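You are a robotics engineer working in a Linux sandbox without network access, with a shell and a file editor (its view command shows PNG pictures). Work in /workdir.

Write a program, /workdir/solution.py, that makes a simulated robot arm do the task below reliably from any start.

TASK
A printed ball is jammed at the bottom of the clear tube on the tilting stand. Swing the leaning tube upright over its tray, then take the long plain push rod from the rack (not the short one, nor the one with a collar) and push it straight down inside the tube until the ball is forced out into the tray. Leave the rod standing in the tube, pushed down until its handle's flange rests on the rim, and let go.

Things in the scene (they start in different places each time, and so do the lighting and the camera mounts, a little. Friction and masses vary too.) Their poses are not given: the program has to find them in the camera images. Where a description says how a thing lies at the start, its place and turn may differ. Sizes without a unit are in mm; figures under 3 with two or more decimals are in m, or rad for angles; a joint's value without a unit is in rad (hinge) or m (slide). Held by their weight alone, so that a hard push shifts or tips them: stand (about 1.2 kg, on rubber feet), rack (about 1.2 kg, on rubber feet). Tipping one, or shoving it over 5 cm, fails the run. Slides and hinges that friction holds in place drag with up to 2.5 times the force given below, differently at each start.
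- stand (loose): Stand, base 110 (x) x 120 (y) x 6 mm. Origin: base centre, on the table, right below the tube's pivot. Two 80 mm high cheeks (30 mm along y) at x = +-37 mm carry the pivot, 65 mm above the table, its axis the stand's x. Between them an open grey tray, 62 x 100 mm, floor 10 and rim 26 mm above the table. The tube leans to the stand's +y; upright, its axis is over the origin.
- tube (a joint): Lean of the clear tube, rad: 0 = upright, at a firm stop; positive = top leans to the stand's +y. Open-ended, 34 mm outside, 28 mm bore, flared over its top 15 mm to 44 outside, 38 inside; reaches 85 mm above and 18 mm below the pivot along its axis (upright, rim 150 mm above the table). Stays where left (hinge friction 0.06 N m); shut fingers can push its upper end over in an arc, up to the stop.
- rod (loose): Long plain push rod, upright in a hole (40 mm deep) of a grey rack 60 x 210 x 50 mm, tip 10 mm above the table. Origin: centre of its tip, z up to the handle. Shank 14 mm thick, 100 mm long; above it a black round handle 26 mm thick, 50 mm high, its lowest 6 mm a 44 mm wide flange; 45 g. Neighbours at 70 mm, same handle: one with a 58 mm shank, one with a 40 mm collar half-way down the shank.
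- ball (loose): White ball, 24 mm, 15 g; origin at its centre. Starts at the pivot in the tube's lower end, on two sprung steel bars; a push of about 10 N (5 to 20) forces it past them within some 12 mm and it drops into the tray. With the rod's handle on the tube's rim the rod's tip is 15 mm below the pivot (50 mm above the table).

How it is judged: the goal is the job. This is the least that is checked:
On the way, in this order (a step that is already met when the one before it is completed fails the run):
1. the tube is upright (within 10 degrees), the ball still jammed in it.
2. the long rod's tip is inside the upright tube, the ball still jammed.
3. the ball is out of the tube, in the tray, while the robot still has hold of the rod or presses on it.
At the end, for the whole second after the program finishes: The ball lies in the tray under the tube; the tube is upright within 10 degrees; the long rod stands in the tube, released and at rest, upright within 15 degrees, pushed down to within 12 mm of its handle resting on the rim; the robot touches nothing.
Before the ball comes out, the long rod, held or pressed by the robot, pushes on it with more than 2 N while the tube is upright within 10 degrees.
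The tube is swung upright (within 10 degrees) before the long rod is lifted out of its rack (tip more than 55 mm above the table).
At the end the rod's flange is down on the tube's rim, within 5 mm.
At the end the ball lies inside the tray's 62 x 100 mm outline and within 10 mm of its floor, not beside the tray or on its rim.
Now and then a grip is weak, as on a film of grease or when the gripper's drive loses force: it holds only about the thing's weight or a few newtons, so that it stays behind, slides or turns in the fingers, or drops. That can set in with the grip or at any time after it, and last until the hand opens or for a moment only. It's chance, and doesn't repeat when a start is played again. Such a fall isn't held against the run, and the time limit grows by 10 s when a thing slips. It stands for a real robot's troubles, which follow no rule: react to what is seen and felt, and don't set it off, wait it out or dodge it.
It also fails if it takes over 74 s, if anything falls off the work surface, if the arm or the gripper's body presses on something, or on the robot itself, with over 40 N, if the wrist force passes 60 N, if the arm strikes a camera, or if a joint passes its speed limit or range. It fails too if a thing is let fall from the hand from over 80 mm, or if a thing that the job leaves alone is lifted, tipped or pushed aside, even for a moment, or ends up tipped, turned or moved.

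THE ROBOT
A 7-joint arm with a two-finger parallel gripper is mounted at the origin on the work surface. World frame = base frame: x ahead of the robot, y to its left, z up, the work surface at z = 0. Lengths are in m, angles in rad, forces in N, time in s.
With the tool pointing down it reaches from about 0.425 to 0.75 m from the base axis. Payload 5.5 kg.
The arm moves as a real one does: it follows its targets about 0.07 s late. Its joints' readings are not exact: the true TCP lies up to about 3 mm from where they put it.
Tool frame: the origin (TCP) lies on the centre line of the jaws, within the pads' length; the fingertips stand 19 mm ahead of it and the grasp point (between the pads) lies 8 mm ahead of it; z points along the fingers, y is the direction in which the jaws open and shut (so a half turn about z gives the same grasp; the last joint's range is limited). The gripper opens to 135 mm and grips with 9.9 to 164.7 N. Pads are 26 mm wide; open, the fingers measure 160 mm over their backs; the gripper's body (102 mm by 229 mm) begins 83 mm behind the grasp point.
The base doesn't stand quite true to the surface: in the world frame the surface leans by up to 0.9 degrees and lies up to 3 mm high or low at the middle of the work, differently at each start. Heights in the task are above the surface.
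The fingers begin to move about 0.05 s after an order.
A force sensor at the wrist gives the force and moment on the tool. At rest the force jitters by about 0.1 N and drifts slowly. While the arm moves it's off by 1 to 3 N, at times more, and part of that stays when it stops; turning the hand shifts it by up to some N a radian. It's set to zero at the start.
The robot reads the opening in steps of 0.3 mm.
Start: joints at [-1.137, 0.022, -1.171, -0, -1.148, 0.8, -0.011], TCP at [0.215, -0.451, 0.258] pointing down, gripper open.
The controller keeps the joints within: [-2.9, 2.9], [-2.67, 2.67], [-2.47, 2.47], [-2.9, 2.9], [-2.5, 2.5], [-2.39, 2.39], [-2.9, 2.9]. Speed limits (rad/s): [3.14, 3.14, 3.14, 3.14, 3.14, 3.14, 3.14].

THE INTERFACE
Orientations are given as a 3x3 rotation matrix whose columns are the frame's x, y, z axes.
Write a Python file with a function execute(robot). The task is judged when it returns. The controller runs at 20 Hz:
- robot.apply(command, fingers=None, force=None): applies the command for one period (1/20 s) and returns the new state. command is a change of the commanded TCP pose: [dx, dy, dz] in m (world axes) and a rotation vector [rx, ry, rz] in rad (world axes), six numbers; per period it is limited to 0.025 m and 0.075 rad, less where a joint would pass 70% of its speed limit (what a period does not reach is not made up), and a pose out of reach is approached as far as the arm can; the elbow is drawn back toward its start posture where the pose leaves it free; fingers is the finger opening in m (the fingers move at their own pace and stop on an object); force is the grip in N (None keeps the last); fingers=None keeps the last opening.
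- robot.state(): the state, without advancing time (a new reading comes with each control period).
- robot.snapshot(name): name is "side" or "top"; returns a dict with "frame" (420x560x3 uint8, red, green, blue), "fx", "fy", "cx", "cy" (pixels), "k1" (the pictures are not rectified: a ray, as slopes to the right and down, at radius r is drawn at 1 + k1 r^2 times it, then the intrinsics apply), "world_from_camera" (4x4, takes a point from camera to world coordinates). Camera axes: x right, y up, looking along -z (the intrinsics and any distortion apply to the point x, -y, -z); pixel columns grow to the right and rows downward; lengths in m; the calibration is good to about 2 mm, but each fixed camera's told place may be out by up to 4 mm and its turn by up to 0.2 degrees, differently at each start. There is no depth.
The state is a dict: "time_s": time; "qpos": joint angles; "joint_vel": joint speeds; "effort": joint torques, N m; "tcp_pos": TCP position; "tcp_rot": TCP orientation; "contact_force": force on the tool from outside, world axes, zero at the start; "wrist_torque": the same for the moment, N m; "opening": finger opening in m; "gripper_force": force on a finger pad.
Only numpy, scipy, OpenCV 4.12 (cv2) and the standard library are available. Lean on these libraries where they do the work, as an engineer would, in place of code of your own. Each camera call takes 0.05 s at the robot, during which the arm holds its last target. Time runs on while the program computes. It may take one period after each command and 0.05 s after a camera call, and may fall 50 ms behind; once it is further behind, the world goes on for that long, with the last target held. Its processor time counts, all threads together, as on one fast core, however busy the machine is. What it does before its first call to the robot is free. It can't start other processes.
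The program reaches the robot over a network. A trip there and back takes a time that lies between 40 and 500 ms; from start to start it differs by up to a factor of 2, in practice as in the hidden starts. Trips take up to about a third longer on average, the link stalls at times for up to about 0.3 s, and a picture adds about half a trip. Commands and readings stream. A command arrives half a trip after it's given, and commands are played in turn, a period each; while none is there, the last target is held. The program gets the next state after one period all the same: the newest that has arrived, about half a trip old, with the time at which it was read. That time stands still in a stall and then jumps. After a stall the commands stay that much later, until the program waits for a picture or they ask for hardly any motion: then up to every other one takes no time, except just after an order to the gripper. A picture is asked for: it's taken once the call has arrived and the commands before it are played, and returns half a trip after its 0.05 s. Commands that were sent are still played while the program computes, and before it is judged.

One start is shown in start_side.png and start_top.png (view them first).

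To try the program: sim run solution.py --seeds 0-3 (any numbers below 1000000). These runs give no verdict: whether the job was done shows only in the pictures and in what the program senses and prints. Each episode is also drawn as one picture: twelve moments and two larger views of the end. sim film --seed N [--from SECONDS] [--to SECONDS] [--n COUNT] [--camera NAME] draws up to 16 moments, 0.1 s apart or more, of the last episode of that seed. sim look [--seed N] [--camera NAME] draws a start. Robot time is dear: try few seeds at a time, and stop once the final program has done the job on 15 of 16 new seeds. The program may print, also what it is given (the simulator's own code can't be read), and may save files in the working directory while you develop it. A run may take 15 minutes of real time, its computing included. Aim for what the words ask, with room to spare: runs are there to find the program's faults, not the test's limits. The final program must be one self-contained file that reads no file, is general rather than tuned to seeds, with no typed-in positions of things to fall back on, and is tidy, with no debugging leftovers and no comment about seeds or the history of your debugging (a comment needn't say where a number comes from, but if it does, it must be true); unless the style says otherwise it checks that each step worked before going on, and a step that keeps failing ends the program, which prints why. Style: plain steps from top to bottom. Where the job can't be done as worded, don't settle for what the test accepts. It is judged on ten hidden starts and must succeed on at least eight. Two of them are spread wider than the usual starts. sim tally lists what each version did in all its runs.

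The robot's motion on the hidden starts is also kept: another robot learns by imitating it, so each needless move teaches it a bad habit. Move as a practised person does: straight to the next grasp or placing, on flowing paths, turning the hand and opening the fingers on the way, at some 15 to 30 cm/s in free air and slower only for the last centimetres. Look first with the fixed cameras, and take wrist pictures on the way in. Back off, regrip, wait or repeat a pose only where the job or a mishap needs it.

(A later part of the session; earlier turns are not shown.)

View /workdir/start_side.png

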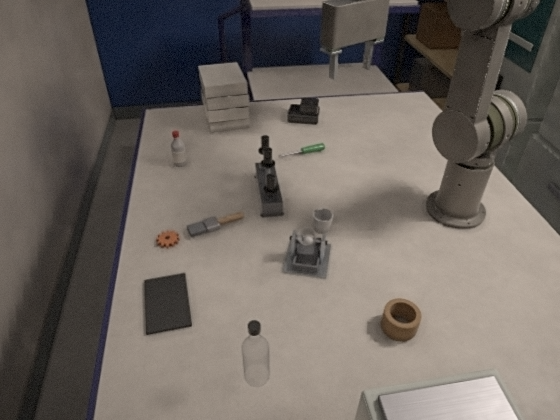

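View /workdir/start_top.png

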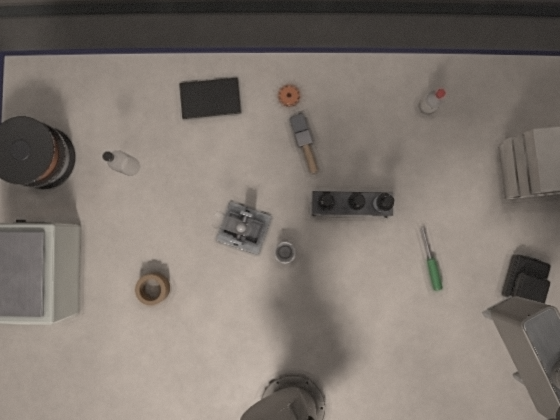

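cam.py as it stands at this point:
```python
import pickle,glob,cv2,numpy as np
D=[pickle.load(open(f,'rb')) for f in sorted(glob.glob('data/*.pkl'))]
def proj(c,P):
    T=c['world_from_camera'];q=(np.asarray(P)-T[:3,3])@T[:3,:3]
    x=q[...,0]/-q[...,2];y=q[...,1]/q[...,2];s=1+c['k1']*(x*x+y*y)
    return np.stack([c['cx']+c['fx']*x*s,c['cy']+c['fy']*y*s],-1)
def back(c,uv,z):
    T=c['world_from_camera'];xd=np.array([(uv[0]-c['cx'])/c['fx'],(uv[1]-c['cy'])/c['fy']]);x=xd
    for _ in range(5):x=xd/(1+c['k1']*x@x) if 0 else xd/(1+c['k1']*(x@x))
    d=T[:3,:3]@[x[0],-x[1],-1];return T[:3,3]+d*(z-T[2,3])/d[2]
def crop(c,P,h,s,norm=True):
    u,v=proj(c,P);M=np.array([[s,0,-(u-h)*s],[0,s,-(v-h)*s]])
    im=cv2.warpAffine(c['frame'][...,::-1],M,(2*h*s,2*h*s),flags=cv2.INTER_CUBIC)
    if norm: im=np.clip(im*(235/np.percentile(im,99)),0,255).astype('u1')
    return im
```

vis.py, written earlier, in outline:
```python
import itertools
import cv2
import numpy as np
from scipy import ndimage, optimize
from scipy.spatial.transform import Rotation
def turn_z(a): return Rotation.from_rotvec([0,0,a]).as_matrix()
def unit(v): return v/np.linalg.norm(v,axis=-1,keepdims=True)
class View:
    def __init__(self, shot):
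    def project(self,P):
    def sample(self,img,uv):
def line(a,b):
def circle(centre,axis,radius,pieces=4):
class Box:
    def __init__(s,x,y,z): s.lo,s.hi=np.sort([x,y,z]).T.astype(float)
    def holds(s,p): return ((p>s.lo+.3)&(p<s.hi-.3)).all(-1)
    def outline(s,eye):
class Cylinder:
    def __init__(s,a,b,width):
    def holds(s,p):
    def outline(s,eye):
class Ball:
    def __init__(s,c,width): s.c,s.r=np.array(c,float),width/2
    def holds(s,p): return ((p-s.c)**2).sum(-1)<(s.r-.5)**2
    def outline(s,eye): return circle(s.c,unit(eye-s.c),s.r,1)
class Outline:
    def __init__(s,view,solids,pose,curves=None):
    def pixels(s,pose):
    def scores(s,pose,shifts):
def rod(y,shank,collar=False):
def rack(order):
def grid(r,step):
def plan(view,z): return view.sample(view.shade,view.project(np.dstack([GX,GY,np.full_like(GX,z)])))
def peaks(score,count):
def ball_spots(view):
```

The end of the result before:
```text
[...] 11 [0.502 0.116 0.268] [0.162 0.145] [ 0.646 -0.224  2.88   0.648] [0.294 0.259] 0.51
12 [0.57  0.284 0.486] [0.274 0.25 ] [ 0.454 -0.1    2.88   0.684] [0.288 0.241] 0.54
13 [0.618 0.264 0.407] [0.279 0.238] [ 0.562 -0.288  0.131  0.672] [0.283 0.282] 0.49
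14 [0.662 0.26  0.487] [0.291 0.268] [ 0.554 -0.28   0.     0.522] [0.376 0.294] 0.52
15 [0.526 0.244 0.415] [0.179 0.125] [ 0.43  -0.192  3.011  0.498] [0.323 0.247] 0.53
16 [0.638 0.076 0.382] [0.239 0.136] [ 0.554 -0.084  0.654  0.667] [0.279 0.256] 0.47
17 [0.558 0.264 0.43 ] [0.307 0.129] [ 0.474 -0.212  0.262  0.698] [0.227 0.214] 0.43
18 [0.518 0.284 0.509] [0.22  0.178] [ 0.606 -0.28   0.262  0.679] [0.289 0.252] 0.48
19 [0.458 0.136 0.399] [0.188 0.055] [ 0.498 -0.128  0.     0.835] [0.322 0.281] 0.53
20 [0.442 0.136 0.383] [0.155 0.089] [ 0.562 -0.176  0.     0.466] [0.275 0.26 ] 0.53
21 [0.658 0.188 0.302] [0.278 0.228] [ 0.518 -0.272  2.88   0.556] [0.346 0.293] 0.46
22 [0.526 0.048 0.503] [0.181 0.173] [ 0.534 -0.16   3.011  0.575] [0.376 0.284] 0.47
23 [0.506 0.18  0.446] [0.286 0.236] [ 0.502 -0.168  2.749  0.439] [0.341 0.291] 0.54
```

```bash
cd /workdir; cat >> vis.py <<'E'

def match(outlines,pose,radius,step,around=None):
    """best picture shift per view and the total score"""
    total,shifts=0,[]
    for k,o in enumerate(outlines):
        g=grid(radius[k],step)+(0 if around is None else around[k])
        s=o.scores(pose,g);total+=s.max();shifts.append(g[s.argmax()])
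    return total,np.array(shifts)
def sweep(outlines,pose,turns,radius,step,around=None):
    poses=[pose+[0,0,0,t] for t in turns]
    res=[match(outlines,p,radius,step,around) for p in poses]
    k=int(np.argmax([r[0] for r in res]))
    return res[k][0],poses[k],res[k][1]
def triangulate(views,pose,shifts,height):
    c=pose[:3]+height*UP
    seen=[v.project(c)+s for v,s in zip(views,shifts)]
    def res(p): return np.concatenate([(v.project(p+height*UP)-s)/1.2 for v,s in zip(views,seen)]+[[p[2]/.0025]])
    p=optimize.least_squares(res,pose[:3],x_scale=MM).x
    return np.append(p,pose[3]),np.array([s-v.project(p+height*UP) for v,s in zip(views,seen)])
def refine(views,solids,pose,shifts):
    ol=[Outline(v,solids,pose) for v in views]
    sc,pose,shifts=sweep(ol,pose,np.arange(-.08,.081,.01),(1,1),.5,shifts)
    sc,shifts=match(ol,pose,(.5,.5),.1,shifts)
    return (sc,*triangulate(views,pose,shifts,.065))
def find_stand(views):
    found=[]
    for x,y,_ in ball_spots(views[0])[:3]:
        for a in np.arange(-.375,.4,.25)*np.pi:
            pose=np.array([x,y,0,a]);ol=[Outline(v,STAND,pose) for v in views]
            found.append(sweep(ol,pose,np.linspace(-.35,.35,8),(1,3),1))
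    found.sort(key=lambda f:-f[0])
    print('   ',np.array([f[0] for f in found[:5]]).round(),end=' ')
    return refine(views,STAND,*found[0][1:])
def find_rack(views):
    x,y,a,_=rack_spots(views[0])[0];pose=np.array([x,y,0,a])
    body=rack((0,70,-70))[:1]
    _,pose,shifts=sweep([Outline(v,body,pose) for v in views],pose,np.linspace(-.18,.18,9),(6,6),1)
    _,pose,shifts=refine(views,body,pose,shifts)
    res=[]
    for order in itertools.permutations((-70,0,70)):
        ol=[Outline(v,rack(order),pose) for v in views]
        res.append((*match(ol,pose,(1,1),.5,shifts),order))
    res.sort(key=lambda f:-f[0])
    print('   ',[(round(float(r[0]),1),r[2]) for r in res[:3]],end=' ')
    return (*refine(views,rack(res[0][2]),pose,res[0][1]),res[0][2])
E
cat > t2.py <<'E'
from cam import *;from vis import *;import time
np.set_printoptions(precision=3,suppress=True,linewidth=200)
def draw(v,solids,pose,sh,h,s):
    c=pose[:3]+.065*UP;im=crop(v.shot,c,h,s);o=v.project(c)-h
    for p in Outline(v,solids,pose).pixels(pose)[0]+sh: cv2.circle(im,tuple(((p-o)*s).round().astype(int)),1,(0,0,255),-1)
    return im
S=[];R=[];out=[]
for k,d in enumerate(D):
    t=time.time();V=[View(d['top']),View(d['side'])]
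    a=find_stand(V);t1=time.time();print(k,round(a[0]),a[1],a[2].ravel(),round(t1-t,2));b=find_rack(V);print(b[1],b[2].ravel(),round(time.time()-t1,2))
    S.append(np.hstack([draw(v,STAND,a[1],s,42,5) for v,s in zip(V,a[2])]))
    R.append(np.hstack([draw(v,rack(b[3]),b[1],s,52,4) for v,s in zip(V,b[2])]));out.append((a,b))
pickle.dump(out,open('/tmp/fit.pkl','wb'))
for nm,o in(('S',S),('R',R)):
  for k in range(0,len(o),8):cv2.imwrite(f'/tmp/{nm}{k}.png',np.vstack([np.hstack(o[k+i:k+i+2]) for i in(0,2,4,6)]))
E
export OMP_NUM_THREADS=1 OPENBLAS_NUM_THREADS=1; python3 t2.py
```

View /tmp/S0.png

View /tmp/R0.png

```text
    [215. 180. 153. 150. 146.] 0 231 [0.564 0.131 0.    0.403] [-0.364  1.221 -1.22  -0.243] 0.47
    [(419.0, (0, 70, -70)), (409.1, (-70, 70, 0)), (345.7, (-70, 0, 70))] [ 0.581 -0.214  0.     0.448] [-0.29   0.605 -0.768 -0.492] 0.85
    [211. 143. 142. 139. 119.] 1 221 [ 0.553  0.064  0.001 -0.443] [-0.021 -1.426  1.428 -0.341] 0.35
    [(373.9, (70, -70, 0)), (360.1, (0, -70, 70)), (310.5, (70, 0, -70))] [ 0.523 -0.22  -0.     2.759] [ 0.323 -0.765  0.971  0.491] 0.84
    [218. 181. 141. 135. 129.] 2 218 [ 0.466  0.249 -0.    -0.043] [-0.183  0.842 -0.793  0.033] 0.47
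    [(431.5, (70, 0, -70)), (424.4, (-70, 0, 70)), (357.6, (70, -70, 0))] [ 0.577 -0.162 -0.001  2.966] [ 0.532  0.265 -0.218  1.135] 0.83
    [229. 169. 159. 143. 129.] 3 237 [ 0.412  0.186 -0.     0.573] [ 0.054  0.59  -0.538  0.291] 0.47
    [(374.0, (-70, 0, 70)), (373.2, (70, 0, -70)), (310.1, (-70, 70, 0))] [ 0.462 -0.212 -0.001  3.001] [ 0.362 -0.211  0.331  0.726] 0.8
    [217. 165. 156. 145. 137.] 4 235 [ 0.646  0.082 -0.    -0.403] [ 0.136  0.614 -0.57   0.272] 0.42
    [(357.1, (-70, 70, 0)), (352.5, (0, 70, -70)), (312.0, (-70, 0, 70))] [ 0.45  -0.241 -0.001  2.704] [ 0.363  0.375 -0.385  0.975] 0.74
    [217. 154. 142. 136. 134.] 5 249 [ 0.548  0.178 -0.001 -0.273] [ 0.42   0.379 -0.256  0.625] 0.38
    [(415.7, (70, -70, 0)), (393.8, (0, -70, 70)), (344.6, (70, 0, -70))] [ 0.653 -0.188 -0.001  3.021] [ 0.123  0.822 -0.89   0.428] 0.71
    [204. 185. 151. 139. 139.] 6 224 [0.524 0.138 0.    0.163] [-0.019  0.071 -0.07  -0.007] 0.4
    [(413.2, (0, -70, 70)), (411.3, (70, -70, 0)), (327.5, (70, 0, -70))] [ 0.517 -0.233 -0.     0.599] [ 0.164 -0.146  0.203  0.315] 0.68
    [225. 224. 157. 143. 125.] 7 240 [ 0.576  0.152  0.001 -0.773] [-0.249 -0.583  0.473 -0.465] 0.4
    [(379.0, (0, -70, 70)), (377.0, (70, -70, 0)), (313.0, (-70, 0, 70))] [ 0.466 -0.169 -0.     2.8  ] [ 0.062  0.381 -0.425  0.303] 0.82
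    [250. 220. 162. 135.  73.] 8 256 [ 0.451  0.178  0.002 -0.053] [-1.152 -0.317  0.059 -1.649] 0.46
    [(325.1, (-70, 0, 70)), (308.1, (70, 0, -70)), (270.2, (-70, 70, 0))] [ 0.439 -0.223  0.001 -0.02 ] [-0.302 -0.168  0.134 -0.756] 0.82
    [199. 156. 137. 134. 122.] 9 203 [ 0.577  0.181 -0.002  0.323] [ 0.726  0.557 -0.443  1.041] 0.44
    [(354.8, (0, 70, -70)), (341.0, (-70, 70, 0)), (280.5, (0, -70, 70))] [ 0.539 -0.285 -0.002  2.467] [ 0.667 -0.081  0.146  1.581] 0.79
    [177. 164. 130. 117. 116.] 10 187 [ 0.558  0.055 -0.002 -0.773] [ 1.331 -0.903  1.121  1.804] 0.44
    [(270.8, (-70, 70, 0)), (268.8, (0, 70, -70)), (235.3, (-70, 0, 70))] [ 0.443 -0.203 -0.001  3.056] [ 0.286 -0.193  0.281  0.525] 0.86
    [230. 186. 137. 133.  98.] 11 243 [ 0.508  0.118 -0.001 -0.888] [ 0.344  1.135 -1.018  0.824] 0.45
    [(386.5, (70, -70, 0)), (368.8, (0, -70, 70)), (308.3, (70, 0, -70))] [ 0.649 -0.218 -0.     2.89 ] [-0.107  1.275 -1.483  0.014] 0.78
    [392. 205. 165. 156. 154.] 12 418 [ 0.57   0.283  0.001 -0.483] [-0.329 -0.058 -0.01  -0.383] 0.42
    [(370.0, (70, 0, -70)), (351.5, (-70, 0, 70)), (327.2, (0, -70, 70))] [ 0.462 -0.117  0.001  2.855] [-0.33   0.333 -0.457 -0.53 ] 0.78
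    [251. 185. 155. 132. 126.] 13 299 [ 0.615  0.258 -0.    -0.133] [ 0.211 -0.963  0.85   0.129] 0.37
    [(352.3, (0, -70, 70)), (339.7, (70, -70, 0)), (298.8, (-70, 0, 70))] [ 0.564 -0.279 -0.     0.221] [ 0.127 -0.588  0.743  0.163] 0.7
    [237. 175. 166. 154. 148.] 14 247 [ 0.661  0.258 -0.     0.343] [-0.012  1.295 -1.083  0.144] 0.4
    [(341.5, (70, -70, 0)), (334.6, (0, -70, 70)), (293.9, (70, 0, -70))] [ 0.567 -0.283  0.001 -0.08 ] [-0.506  0.453 -0.669 -1.034] 0.8
    [248. 186. 158. 143. 142.] 15 269 [ 0.522  0.249 -0.001 -0.693] [ 0.812 -1.092  1.084  0.677] 0.44
    [(301.5, (0, 70, -70)), (293.7, (-70, 70, 0)), (260.2, (-70, 0, 70))] [ 0.443 -0.203 -0.001  2.986] [ 0.644 -0.376  0.561  1.228] 0.78
    [246. 216. 161. 140. 113.] 16 267 [0.642 0.078 0.001 0.063] [-0.662  0.641 -0.745 -0.842] 0.46
    [(494.1, (70, 0, -70)), (480.3, (-70, 0, 70)), (420.5, (0, 70, -70))] [ 0.554 -0.094  0.001  0.709] [-0.475  0.885 -1.067 -0.618] 0.79
    [202. 181. 154. 143. 140.] 17 234 [0.564 0.259 0.003 0.123] [-2.196  1.225 -1.43  -2.132] 0.44
    [(365.7, (0, -70, 70)), (356.1, (70, -70, 0)), (320.2, (70, 0, -70))] [ 0.469 -0.209  0.001  0.207] [-0.599  0.794 -1.086 -0.935] 0.79
    [258. 178. 169. 159. 142.] 18 290 [ 0.522  0.287 -0.001 -0.333] [ 0.41   0.125 -0.026  0.469] 0.43
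    [(394.2, (-70, 0, 70)), (377.1, (70, 0, -70)), (314.7, (-70, 70, 0))] [ 0.597 -0.279 -0.001  0.242] [ 0.411 -0.163  0.305  0.897] 0.86
    [259. 157. 150. 131.  89.] 19 297 [ 0.461  0.138  0.002 -0.283] [-0.994  0.649 -0.805 -1.153] 0.43
    [(421.7, (-70, 0, 70)), (405.8, (70, 0, -70)), (372.3, (-70, 70, 0))] [ 0.5   -0.132  0.     0.01 ] [-0.339  0.643 -0.797 -0.448] 0.78
    [249. 165. 157. 138.  87.] 20 286 [ 0.449  0.137  0.    -0.213] [-0.145  0.513 -0.515 -0.012] 0.43
    [(341.3, (0, -70, 70)), (324.6, (70, -70, 0)), (294.2, (-70, 0, 70))] [ 0.559 -0.171  0.     0.105] [-0.151  0.455 -0.547 -0.164] 0.87
    [204. 151. 150. 143. 123.] 21 209 [ 0.652  0.189  0.001 -0.363] [-0.491 -1.027  0.865 -0.74 ] 0.43
    [(343.2, (-70, 70, 0)), (331.7, (0, 70, -70)), (297.8, (-70, 0, 70))] [ 0.53  -0.263  0.001  2.855] [-0.051 -1.058  1.308 -0.428] 0.75
    [210. 162. 153. 138.  71.] 22 218 [ 0.524  0.046 -0.001  0.153] [ 0.576 -0.314  0.429  0.837] 0.42
    [(382.9, (0, -70, 70)), (374.1, (70, -70, 0)), (343.9, (-70, 0, 70))] [ 0.55  -0.153 -0.     2.956] [ 0.11  -0.112  0.151  0.197] 0.86
    [268. 161. 151. 139. 135.] 23 277 [ 0.501  0.182  0.    -0.143] [-0.034 -0.825  0.742 -0.294] 0.39
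    [(339.3, (-70, 70, 0)), (335.4, (0, 70, -70)), (292.7, (-70, 0, 70))] [ 0.519 -0.172  0.     2.814] [-0.144 -0.226  0.22  -0.373] 0.69
```

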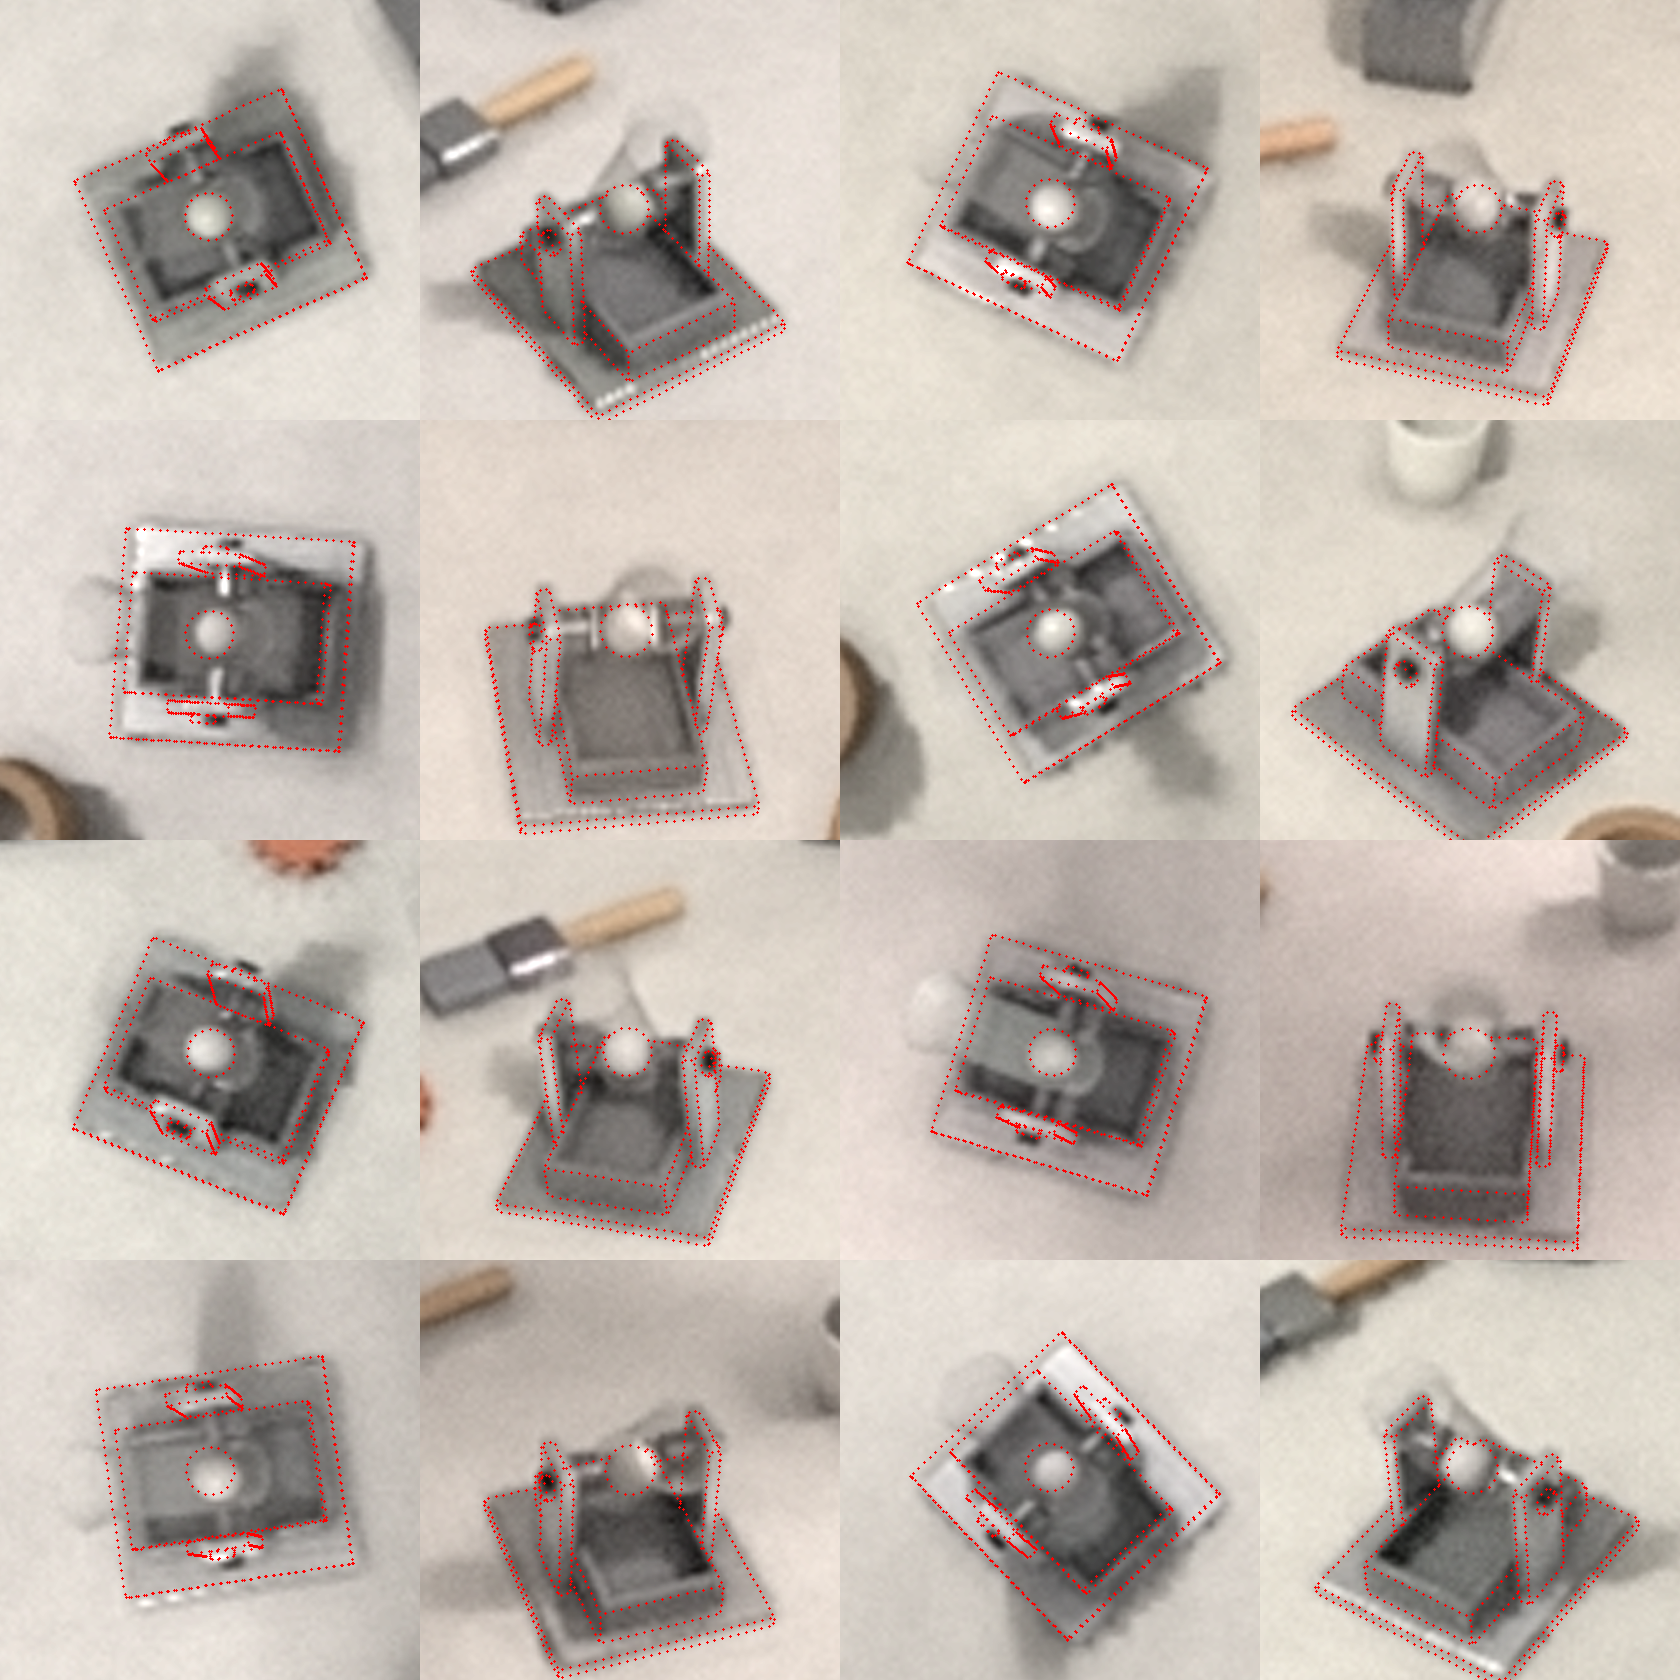

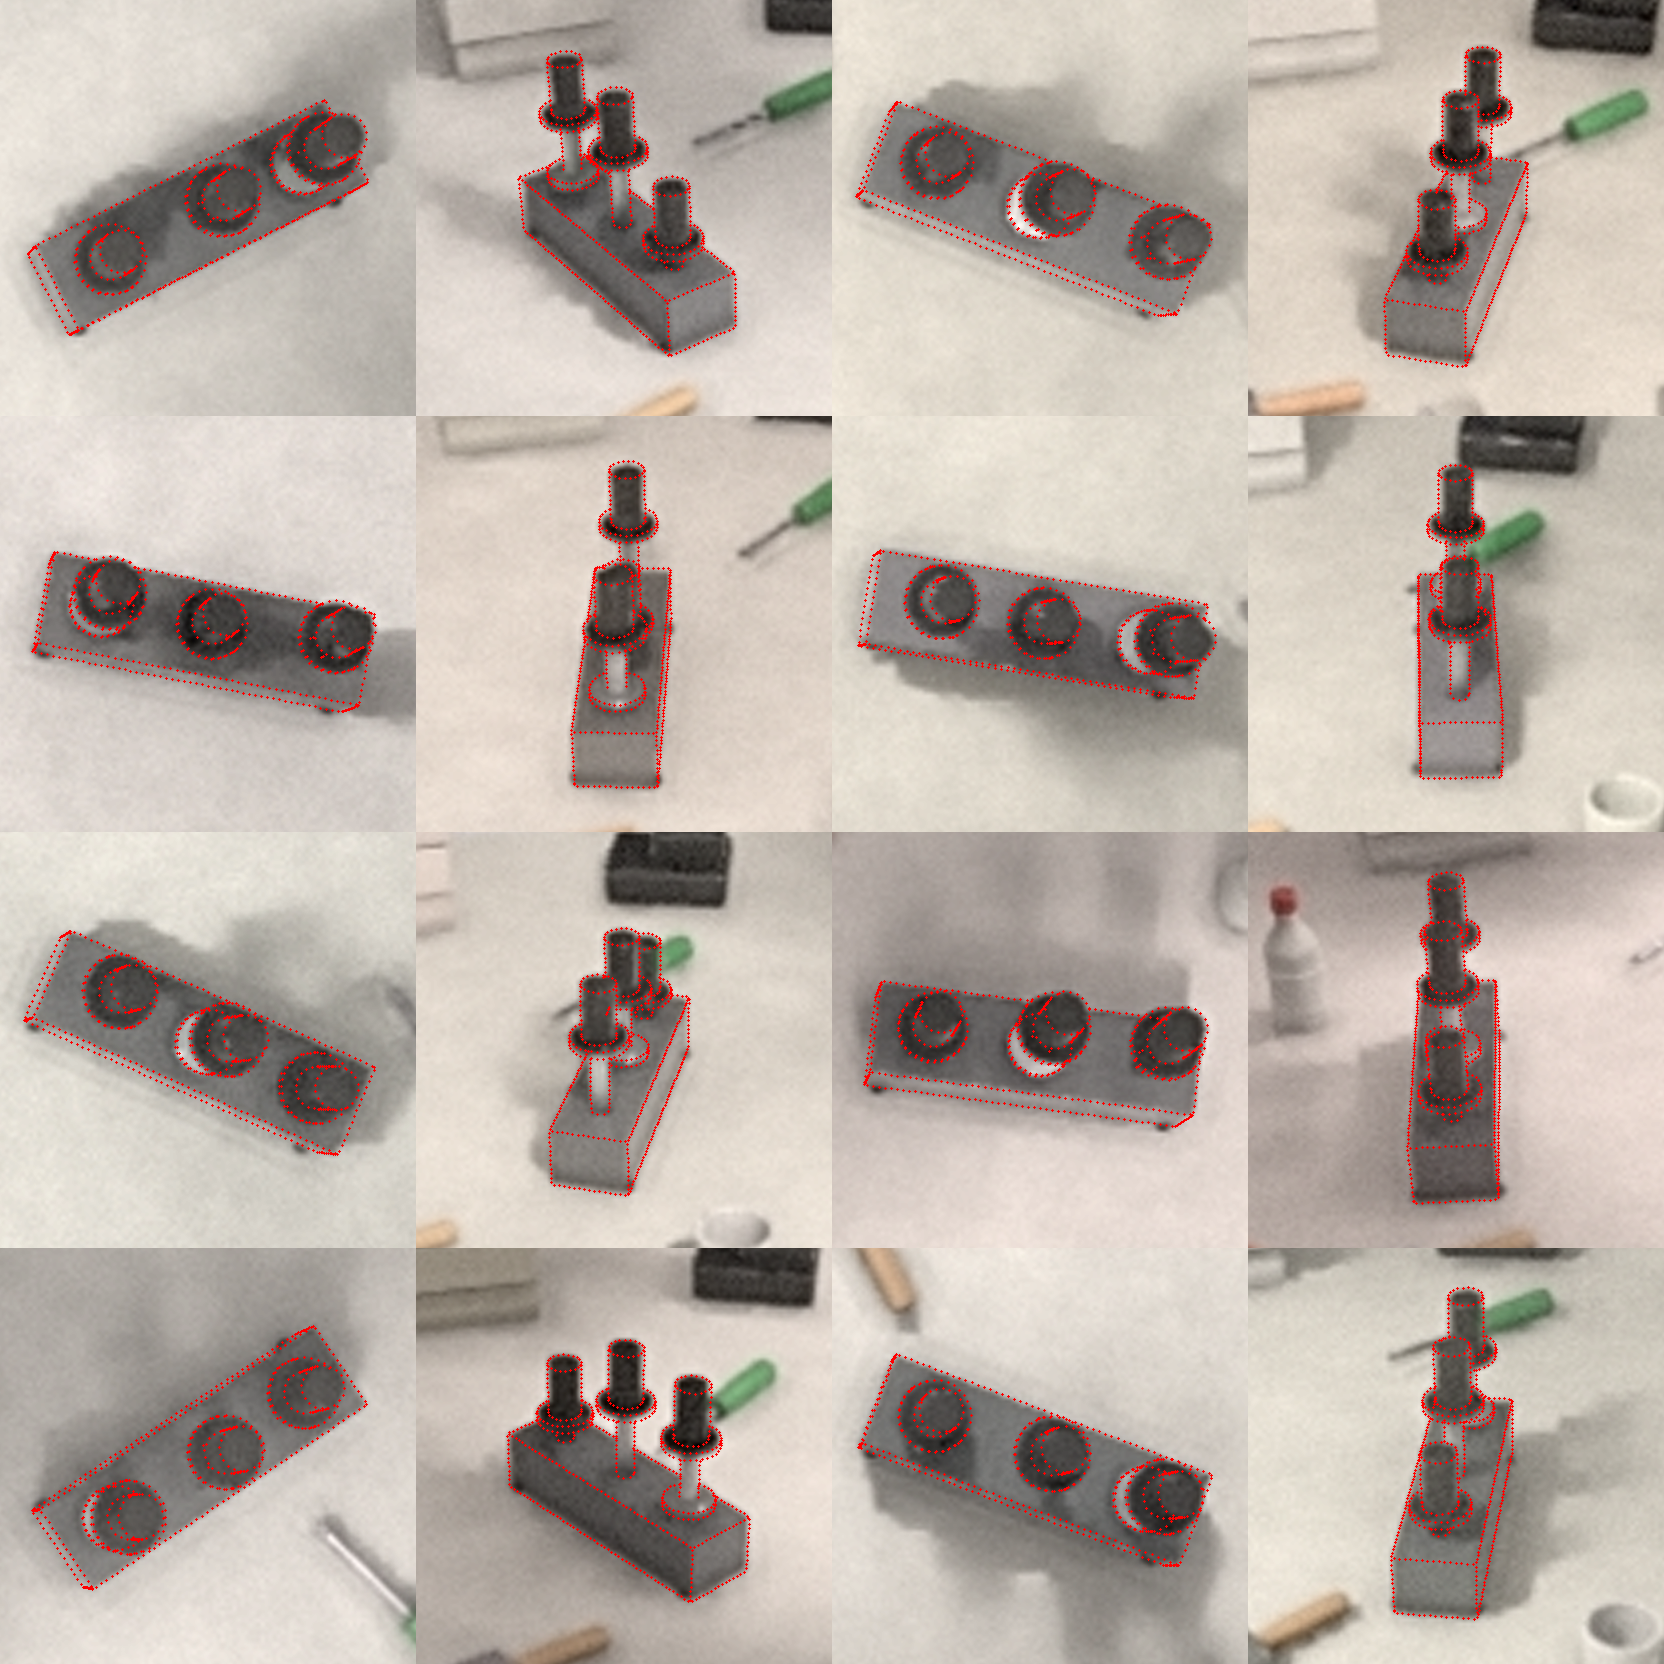

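```bash
cd /workdir; cat > t3.py <<'E'
from cam import *;from vis import *;import time
np.set_printoptions(precision=2,suppress=True,linewidth=220)
F=pickle.load(open('/tmp/fit.pkl','rb'))
def visible(view,solids,pose,pts):
    eye=(view.eye-pose[:3])@turn_z(pose[3])/MM
    sight=pts[:,None]+unit(eye-pts)[:,None]*np.arange(2,200,2.)[:,None]
    return pts[~np.any([o.holds(sight).any(1) for o in solids],0)]
def shade(view,pose,shift,pts):
    if not len(pts): return np.zeros(0)
    return view.sample(view.shade,(view.project(pts*MM@turn_z(pose[3]).T+pose[:3])+shift)[None])[0]
def tube(lean):
    ax=np.array([0,np.sin(lean),np.cos(lean)]);p=np.array([0,0,65.])
    return ax,p
def tube_curves(lean,eye):
    ax,p=tube(lean);w=unit(np.cross(ax,eye-p));c=[]
    for s in(w,-w):
        c+=[line(p+ax*a+17*s,p+ax*b+17*s) for a,b in((10,40),(40,70))]+[line(p+ax*70+17*s,p+ax*85+22*s)]
    return c+circle(p+ax*85,ax,21,4)
ims=[]
for k,(d,(a,b)) in enumerate(zip(D,F)):
    V=[View(d['top']),View(d['side'])]
    pose,sh,order=b[1:];g=grid(30,2);r=np.hypot(*g.T);o=[]
    for y in(order[0],order[2]):
        solids=rack(order)[:7]+rod(order[2],100)
        for v,s in zip(V,sh):
            c=shade(v,pose,s,visible(v,solids,pose,np.c_[g,0*r+63][(r>9)&(r<19)]+[0,y,0]))
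            t=shade(v,pose,s,visible(v,solids,pose,np.c_[g,0*r+51][(r>23)&(r<28)]+[0,y,0]))
            o+=[len(c),np.mean(c)-np.median(t) if len(c) else 0]
    print(k,np.array(o))
    pose,sh=a[1:];L=np.arange(-1.2,1.21,.05);sc=[]
    for l in L:
        sc.append([Outline(v,STAND,pose,tube_curves(l,(v.eye-pose[:3])@turn_z(pose[3])/MM)).scores(pose,s[None])[0] for v,s in zip(V,sh)])
    sc=np.array(sc);t=sc.sum(1)
    print('      ',L[t.argmax()].round(2),t.max().round(1),'neg',t[L<-.4].max().round(1),'up',t[abs(L)<.01], 'top',L[sc[:,0].argmax()].round(2),sc[L>.4,0].max().round(1),sc[L<-.4,0].max().round(1),'side',L[sc[:,1].argmax()].round(2))
E
python3 t3.py
```

```text
0 [ 76.    -0.1  190.    -0.03  99.     0.22 190.     0.13]
       0.45 18.5 neg 15.9 up [13.92] top -0.6 7.8 12.7 side 1.15
1 [ 85.    -0.08 118.    -0.04  62.     0.42 107.     0.26]
       0.65 18.6 neg 16.8 up [14.21] top -0.45 10.0 13.0 side 0.65
2 [ 81.    -0.14  73.     0.08  42.     0.09 192.     0.08]
       0.55 19.5 neg 15.2 up [12.04] top -1.05 12.7 14.0 side 0.75
3 [ 26.    -0.07 187.    -0.13  83.     0.33  52.     0.12]
       -0.25 19.1 neg 15.2 up [16.12] top -0.75 12.3 12.8 side 0.5
4 [ 44.    -0.05 189.    -0.1   67.     0.33 113.     0.14]
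       0.05 19.5 neg 18.0 up [18.06] top -0.6 7.6 14.2 side 0.9
5 [99.   -0.07 18.    0.   88.    0.44 71.    0.17]
       0.65 26.4 neg 18.1 up [16.26] top -0.65 13.7 13.9 side 0.65
6 [ 62.    -0.06 190.    -0.01  35.     0.16 191.     0.16]
       0.7 21.5 neg 10.8 up [9.3] top -0.7 7.3 9.2 side 1.2
7 [33.   -0.1  92.   -0.07 61.    0.21 63.    0.14]
       0.5 21.9 neg 15.3 up [15.22] top 0.35 12.7 14.0 side 1.05
8 [ 95.    -0.09  99.     0.09  35.     0.07 190.     0.27]
       0.9 26.2 neg 17.1 up [20.25] top 0.3 16.3 13.2 side 0.9
9 [ 92.    -0.07 189.    -0.08  82.     0.22 189.     0.09]
       0.6 16.2 neg 15.4 up [10.75] top -0.9 8.2 12.4 side 0.9
10 [ 18.    -0.12 190.    -0.07  45.     0.31  62.    -0.04]
       0.6 14.3 neg 13.7 up [9.28] top 0.05 8.1 8.9 side 0.6
11 [105.    -0.07 104.    -0.04  95.     0.3  103.     0.04]
       0.45 26.0 neg 18.1 up [17.63] top 0.45 17.4 14.1 side 1.05
12 [ 54.    -0.26  81.     0.03   7.    -0.15 191.     0.69]
       0.8 30.5 neg 18.4 up [12.96] top -1.1 14.0 16.4 side 0.8
13 [ 88.    -0.07 125.    -0.07  61.     0.24 190.     0.14]
       0.45 19.4 neg 14.4 up [15.98] top 0.0 12.3 11.6 side 0.6
14 [ 75.    -0.18 187.    -0.04  98.     0.16  15.    -0.14]
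       0.65 25.6 neg 12.3 up [8.74] top 0.6 11.7 10.5 side 0.65
15 [ 48.    -0.12   2.    -0.11  21.     0.02 191.     0.1 ]
       0.6 25.9 neg 11.8 up [10.26] top -0.05 8.4 10.3 side 0.6
16 [  2.    -0.28 190.    -0.17  55.     0.16 191.     0.45]
       0.8 23.5 neg 20.5 up [13.51] top 0.8 11.8 10.8 side 0.7
17 [ 55.    -0.03 131.     0.11  28.     0.14 190.     0.17]
       0.4 22.2 neg 11.9 up [9.12] top 0.4 12.7 10.6 side 0.75
18 [110.    -0.12 115.    -0.03  73.     0.2  190.     0.01]
       0.75 24.4 neg 14.9 up [13.23] top 0.4 15.3 12.2 side 1.1
19 [ 49.    -0.21  92.     0.04   2.    -0.11 190.     0.61]
       0.65 23.2 neg 17.6 up [15.69] top 0.7 13.6 11.9 side 1.2
20 [ 66.    -0.07  88.    -0.07  38.     0.11 189.     0.29]
       -0.8 23.8 neg 23.8 up [15.44] top 0.4 15.9 15.4 side -0.8
21 [ 70.    -0.04 190.    -0.11  91.     0.33  89.     0.12]
       1.15 19.4 neg 18.0 up [10.7] top -0.75 12.1 12.6 side 1.15
22 [47.   -0.05 70.   -0.11 72.    0.46 15.    0.1 ]
       -0.55 22.3 neg 22.3 up [12.81] top 0.15 13.8 15.1 side 0.45
23 [ 33.    -0.28 190.    -0.07  55.     0.13  84.     0.03]
       0.65 24.6 neg 18.2 up [15.97] top 0.2 12.3 14.3 side 0.65
```

```bash
cd /workdir; cat > t4.py <<'E'
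exec(open('t3.py').read().split('ims=[]')[0])
def haze(v,pose,s,lean):
    eye=(v.eye-pose[:3])@turn_z(pose[3])/MM
    ax,p=tube(lean);w=unit(np.cross(ax,eye-p))
    h=np.arange(14,85,2.)[:,None];r=np.interp(h,[70,85],[17,22])
    a=np.linspace(0,np.pi,20)[:,None];u=np.cross(w,ax);u*=np.sign(u@(eye-p))
    out=[]
    for sg in(1,-1):
        c=p+h*ax+sg*r*w
        out.append((shade(v,pose,s,c-3.5*sg*w),shade(v,pose,s,c+3.5*sg*w)))
    rad=w*np.cos(a)+u*np.sin(a)*(-1 if (eye-p)@ax<0 else 1)*1
    sight=unit(eye-p);c=p-18*ax+17*rad
    n=unit(c-p-((c-p)@sight)[:,None]*sight)
    end=(shade(v,pose,s,c-3*n),shade(v,pose,s,c+3*n))
    table=np.median(shade(v,pose,s,np.c_[grid(90,15),np.zeros(169)]))
    f=lambda i,o:(np.clip(i-o,-.15,.15)*np.clip(table-np.maximum(i,o)*0-o-.1,0,.5)).sum()
    return f(*out[0])+f(*out[1]),f(*end)
for k,(d,(a,b)) in enumerate(zip(D,F)):
    V=[View(d['top']),View(d['side'])]
    pose,sh=a[1:];L=np.arange(-1.2,1.21,.05)
    sc=np.array([[haze(v,pose,s,l) for v,s in zip(V,sh)] for l in L]).reshape(len(L),4)
    P=(L>.45)&(L<1.0);N=P[::-1]
    t=sc.sum(1)
    print(k,sc[P].mean(0)-sc[N].mean(0),L[t.argmax()].round(2),L[sc.argmax(0)])
E
python3 t4.py
```

```text
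0 [1.16 0.64 0.47 0.8 ] 0.5 [0.4 0.9 0.5 0.7]
1 [ 0.44 -0.03 -0.05  0.95] 0.7 [ 0.15 -0.05  0.7   0.75]
2 [-0.42 -1.03 -0.07  0.5 ] 0.65 [ 0.2  -0.8   0.65  0.8 ]
3 [ 0.16 -0.5   0.11 -0.17] -0.2 [-0.2  -0.05  0.35 -1.1 ]
4 [1.08 0.88 0.81 0.35] 0.45 [0.15 0.9  0.75 0.5 ]
5 [1.46 0.63 1.75 0.31] 0.7 [0.4  0.85 0.95 0.7 ]
6 [ 0.33 -0.06  0.48 -0.9 ] 0.75 [-0.15 -0.1   0.75 -0.8 ]
7 [-0.58 -0.84  0.57  0.37] -0.2 [-0.2 -0.3  0.5  1.2]
8 [ 1.16 -0.4   0.23 -0.23] 0.0 [ 0.3  -0.1   0.75 -0.55]
9 [-0.17 -1.    0.45  0.06] 0.05 [ 0.05 -1.2   0.7  -1.2 ]
10 [ 0.01 -0.02  0.41 -0.21] -0.15 [-0.15 -0.2   0.6  -1.2 ]
11 [ 0.59  0.38  0.49 -0.2 ] 0.4 [ 0.05  0.9   0.45 -0.9 ]
12 [-0.32  0.45  0.2   0.06] 0.65 [0.15 0.75 0.65 0.15]
13 [-1.33  0.39  1.57  1.56] 0.65 [-0.15  0.4   0.75  0.65]
14 [ 1.1   0.03 -0.27 -0.23] 0.7 [ 0.35  1.2   0.7  -0.8 ]
15 [ 0.1   0.22  0.02 -0.87] 0.6 [ 0.1   0.75  0.6  -1.2 ]
16 [ 2.05 -0.45 -0.73  0.35] 0.7 [-0.25 -1.1   0.7   1.  ]
17 [ 0.15 -0.78  0.18  0.64] -0.1 [-0.1 -1.2  0.6  1. ]
18 [ 0.55 -0.04  0.52 -0.25] -0.1 [-0.1  -1.2   1.15 -0.4 ]
19 [ 1.18 -0.32  0.44  0.45] 0.9 [ 0.  -0.1  0.9  0.7]
20 [ 0.33  0.2   0.56 -0.14] 0.75 [0.   0.9  0.75 0.55]
21 [-0.01 -0.27  0.62 -0.16] -0.1 [-0.1  -1.15  0.75 -0.8 ]
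22 [ 1.72  1.18  0.37 -0.01] 0.65 [0.1  0.75 0.8  0.6 ]
23 [2.24 0.48 0.52 0.18] 0.7 [0.25 0.85 1.2  0.65]
```

```bash
cd /workdir; cat > t5.py <<'E'
exec(open('t3.py').read().split('ims=[]')[0])
X,Y=np.meshgrid(np.arange(-50,50.1,.6),np.arange(-100,100.1,.6))
o=[];A=[]
for k,(d,(a,b)) in enumerate(zip(D,F)):
    v=View(d['top']);pose,sh=a[1:]
    P=np.dstack([X,Y,65+np.abs(Y)*0])*MM@turn_z(pose[3]).T+pose[:3]
    im=v.sample(v.shade,v.project(P)+sh[0]);im-=np.median(im[:20]);A.append(im)
A.append(np.mean(A,0));A.append(np.median(A,0));A.append(A[-1]-A[-1][::-1]-.5)
o=[np.clip((i+1.1)*200,0,255).astype('u1') for i in A]
cv2.imwrite('/tmp/a.png',np.vstack([np.hstack(o[i:i+9]) for i in(0,9,18)]))
E
python3 t5.py
```

View /tmp/a.png

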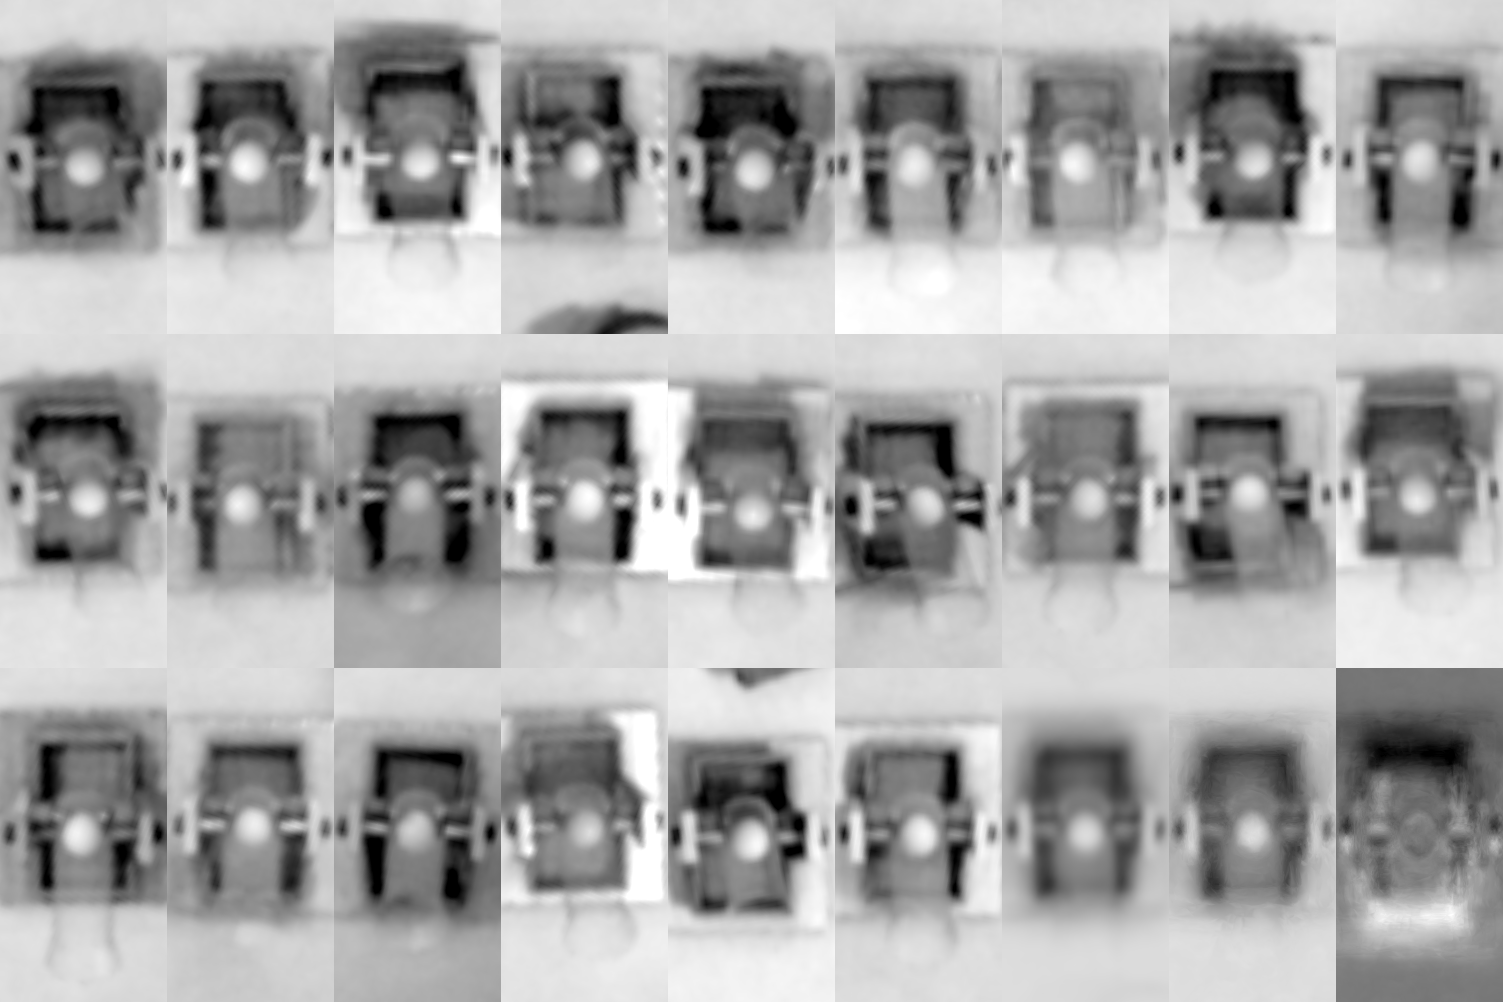

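```bash
cd /workdir; cat > t6.py <<'E'
exec(open('t3.py').read().split('ims=[]')[0])
def cues(v,pose,s,lean,table):
    eye=(v.eye-pose[:3])@turn_z(pose[3])/MM
    ax,p=tube(lean);sight=unit(eye-p);w=unit(np.cross(ax,sight));u=np.cross(w,ax)
    h=np.arange(14,85,2.)[:,None];r=np.interp(h,[70,85],[17,22])
    a=np.linspace(0,np.pi,22)[:,None]
    u=u*np.sign(u@sight)*-np.sign(ax@sight)
    rad=w*np.cos(a)+u*np.sin(a)
    c=np.vstack([p+h*ax+r*w,p+h*ax-r*w,p+85*ax+22*rad])
    flat=unit(ax-(ax@sight)*sight)
    n=np.vstack([0*h+w,0*h-w,unit(w*np.cos(a)*abs(ax@sight)+flat*np.sin(a))])
    i,m,o=[shade(v,pose,s,c+k*n) for k in(-6,-1.2,3.5)]
    dark=np.clip((table-o-.15)/.3,0,1)
    return (np.clip((i+m)/2-o,-.12,.12)*dark).sum(),(np.clip(np.minimum(i,o)-m+.008,-.015,.04)*(1-dark)).sum()
R=[]
for k,(d,(a,b)) in enumerate(zip(D,F)):
    V=[View(d['top']),View(d['side'])]
    pose,sh=a[1:];L=np.arange(-1.2,1.21,.04)
    T=[np.percentile(shade(v,pose,s,np.c_[grid(120,15),np.zeros(289)]),65) for v,s in zip(V,sh)]
    sc=np.array([[cues(v,pose,s,l,t) for v,s,t in zip(V,sh,T)] for l in L]).reshape(len(L),4)
    P=(L>.4)&(L<1.1);N=P[::-1]
    t=sc@[1,4,1,4];R.append(sc)
    print(k,sc[P].max(0)-sc[N].max(0),(t[P].max()-t[N].max()).round(2),L[t.argmax()].round(2),L[sc.argmax(0)])
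E
python3 t6.py
```

```text
0 [5.19 0.19 2.1  1.26] 9.75 0.52 [0.4  0.96 0.52 0.52]
1 [1.86 0.75 2.05 0.91] 7.5 0.68 [-0.16  0.6   0.76  0.72]
2 [-0.58  0.16  4.31  0.6 ] 5.08 0.64 [-0.2  -0.12  0.64  0.6 ]
3 [-0.45  0.12  0.33  0.55] -2.04 -0.04 [-0.2  -0.24  0.24  0.  ]
4 [3.65 0.11 3.43 1.72] 10.97 0.52 [0.16 1.2  0.68 0.52]
5 [-0.32  1.2   7.01  1.54] 12.43 0.72 [-0.4   0.64  1.04  0.72]
6 [ 2.46  0.83  4.01 -0.03] 7.11 0.72 [-0.16  0.96  0.72 -0.16]
7 [-0.04  0.8   2.35  0.75] 7.96 0.52 [-0.2   0.64  0.48  0.52]
8 [2.66 0.18 3.76 1.07] 10.87 0.76 [-0.04  0.68  0.76  0.76]
9 [-1.3   0.03  3.4   0.14] 0.93 0.04 [ 0.04 -0.16  0.68  0.88]
10 [0.56 0.15 1.73 0.71] 4.75 0.64 [0.28 0.68 0.56 0.64]
11 [2.86 0.32 2.27 1.14] 10.28 0.52 [0.   0.52 0.44 0.52]
12 [-1.41  0.06  4.27 -0.22] 0.44 -0.16 [-0.28 -0.32  0.64 -0.92]
13 [-1.83  0.16  7.42  0.94] 4.23 -0.16 [-0.16  0.48  0.76  0.8 ]
14 [ 1.77 -0.09  4.54 -0.17] 2.2 0.68 [-0.12  0.24  0.68 -0.28]
15 [ 0.33  0.99  4.06 -0.03] 8.06 0.64 [ 0.12  0.6   0.6  -0.44]
16 [2.42 0.14 3.07 1.61] 12.42 0.68 [-0.24  0.64  0.72  0.68]
17 [-2.22  0.48  4.35  0.29] 5.31 0.56 [-0.2   0.56  0.6   0.8 ]
18 [1.39 1.9  6.06 0.27] 9.76 0.88 [-0.2   0.72  1.2   0.64]
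19 [2.93 0.2  6.08 0.7 ] 3.91 -0.04 [-0.04 -0.2   1.2   0.4 ]
20 [2.36 0.14 2.99 1.84] 11.03 0.76 [ 0.04 -0.16  0.72  0.76]
21 [-1.46  1.    2.99  0.86] 7.46 0.64 [-0.24  0.52  0.72  0.64]
22 [2.24 0.58 1.02 0.59] 4.76 0.12 [0.12 0.96 0.56 0.6 ]
23 [3.97 0.55 6.67 1.05] 14.0 0.68 [-0.04  0.68  1.08  0.68]
```

```bash
cd /workdir; cat > t7.py <<'E'
from cam import *;from vis import *
np.set_printoptions(precision=3,suppress=True,linewidth=220)
F=pickle.load(open('/tmp/fit.pkl','rb'))
X,Y,Z=np.meshgrid(np.arange(.5,.8,.004),np.arange(.3,.55,.004),np.arange(.1,.22,.004))
P=np.stack([X,Y,Z],-1).reshape(X.shape[0],-1,3)
for k,(d,(a,b)) in enumerate(zip(D,F)):
    V=[View(d['top']),View(d['side'])]
    s=np.minimum(*[v.sample(cv2.erode(cv2.GaussianBlur(v.shade,(0,0),9),None)-cv2.GaussianBlur(v.shade,(0,0),2.5),v.project(P)) for v in V])
    p=P.reshape(-1,3)[s.argmax()];print(k,p,s.max().round(2),'in stand frame',(p-a[1][:3])@turn_z(a[1][3]))
E
python3 t7.py
```

```text
0 [0.672 0.46  0.16 ] 0.62 in stand frame [0.228 0.26  0.16 ]
1 [0.652 0.464 0.164] 0.52 in stand frame [-0.082  0.404  0.163]
2 [0.668 0.52  0.204] 0.35 in stand frame [0.19  0.279 0.204]
3 [0.672 0.448 0.156] 0.4 in stand frame [0.36  0.079 0.156]
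4 [0.688 0.544 0.212] 0.29 in stand frame [-0.142  0.442  0.212]
5 [0.684 0.452 0.16 ] 0.48 in stand frame [0.057 0.3   0.161]
6 [0.64  0.496 0.164] 0.38 in stand frame [0.172 0.334 0.164]
7 [0.66  0.5   0.156] 0.45 in stand frame [-0.183  0.308  0.155]
8 [0.688 0.436 0.16 ] 0.47 in stand frame [0.223 0.27  0.158]
9 [0.684 0.44  0.156] 0.47 in stand frame [0.184 0.211 0.158]
10 [0.684 0.472 0.16 ] 0.33 in stand frame [-0.201  0.386  0.162]
11 [0.632 0.512 0.156] 0.33 in stand frame [-0.228  0.345  0.157]
12 [0.672 0.472 0.152] 0.52 in stand frame [0.003 0.215 0.151]
13 [0.688 0.54  0.212] 0.3 in stand frame [0.035 0.289 0.212]
14 [0.64  0.488 0.152] 0.42 in stand frame [0.058 0.224 0.152]
15 [0.64  0.448 0.164] 0.49 in stand frame [-0.037  0.228  0.165]
16 [0.62  0.504 0.164] 0.41 in stand frame [0.004 0.426 0.163]
17 [0.664 0.472 0.18 ] 0.39 in stand frame [0.125 0.199 0.177]
18 [0.696 0.508 0.16 ] 0.5 in stand frame [0.092 0.266 0.161]
19 [0.656 0.476 0.16 ] 0.47 in stand frame [0.093 0.379 0.158]
20 [0.688 0.44  0.156] 0.6 in stand frame [0.169 0.346 0.156]
21 [0.672 0.468 0.164] 0.48 in stand frame [-0.08   0.268  0.163]
22 [0.672 0.432 0.16 ] 0.47 in stand frame [0.205 0.359 0.161]
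23 [0.628 0.464 0.164] 0.54 in stand frame [0.086 0.297 0.164]
```

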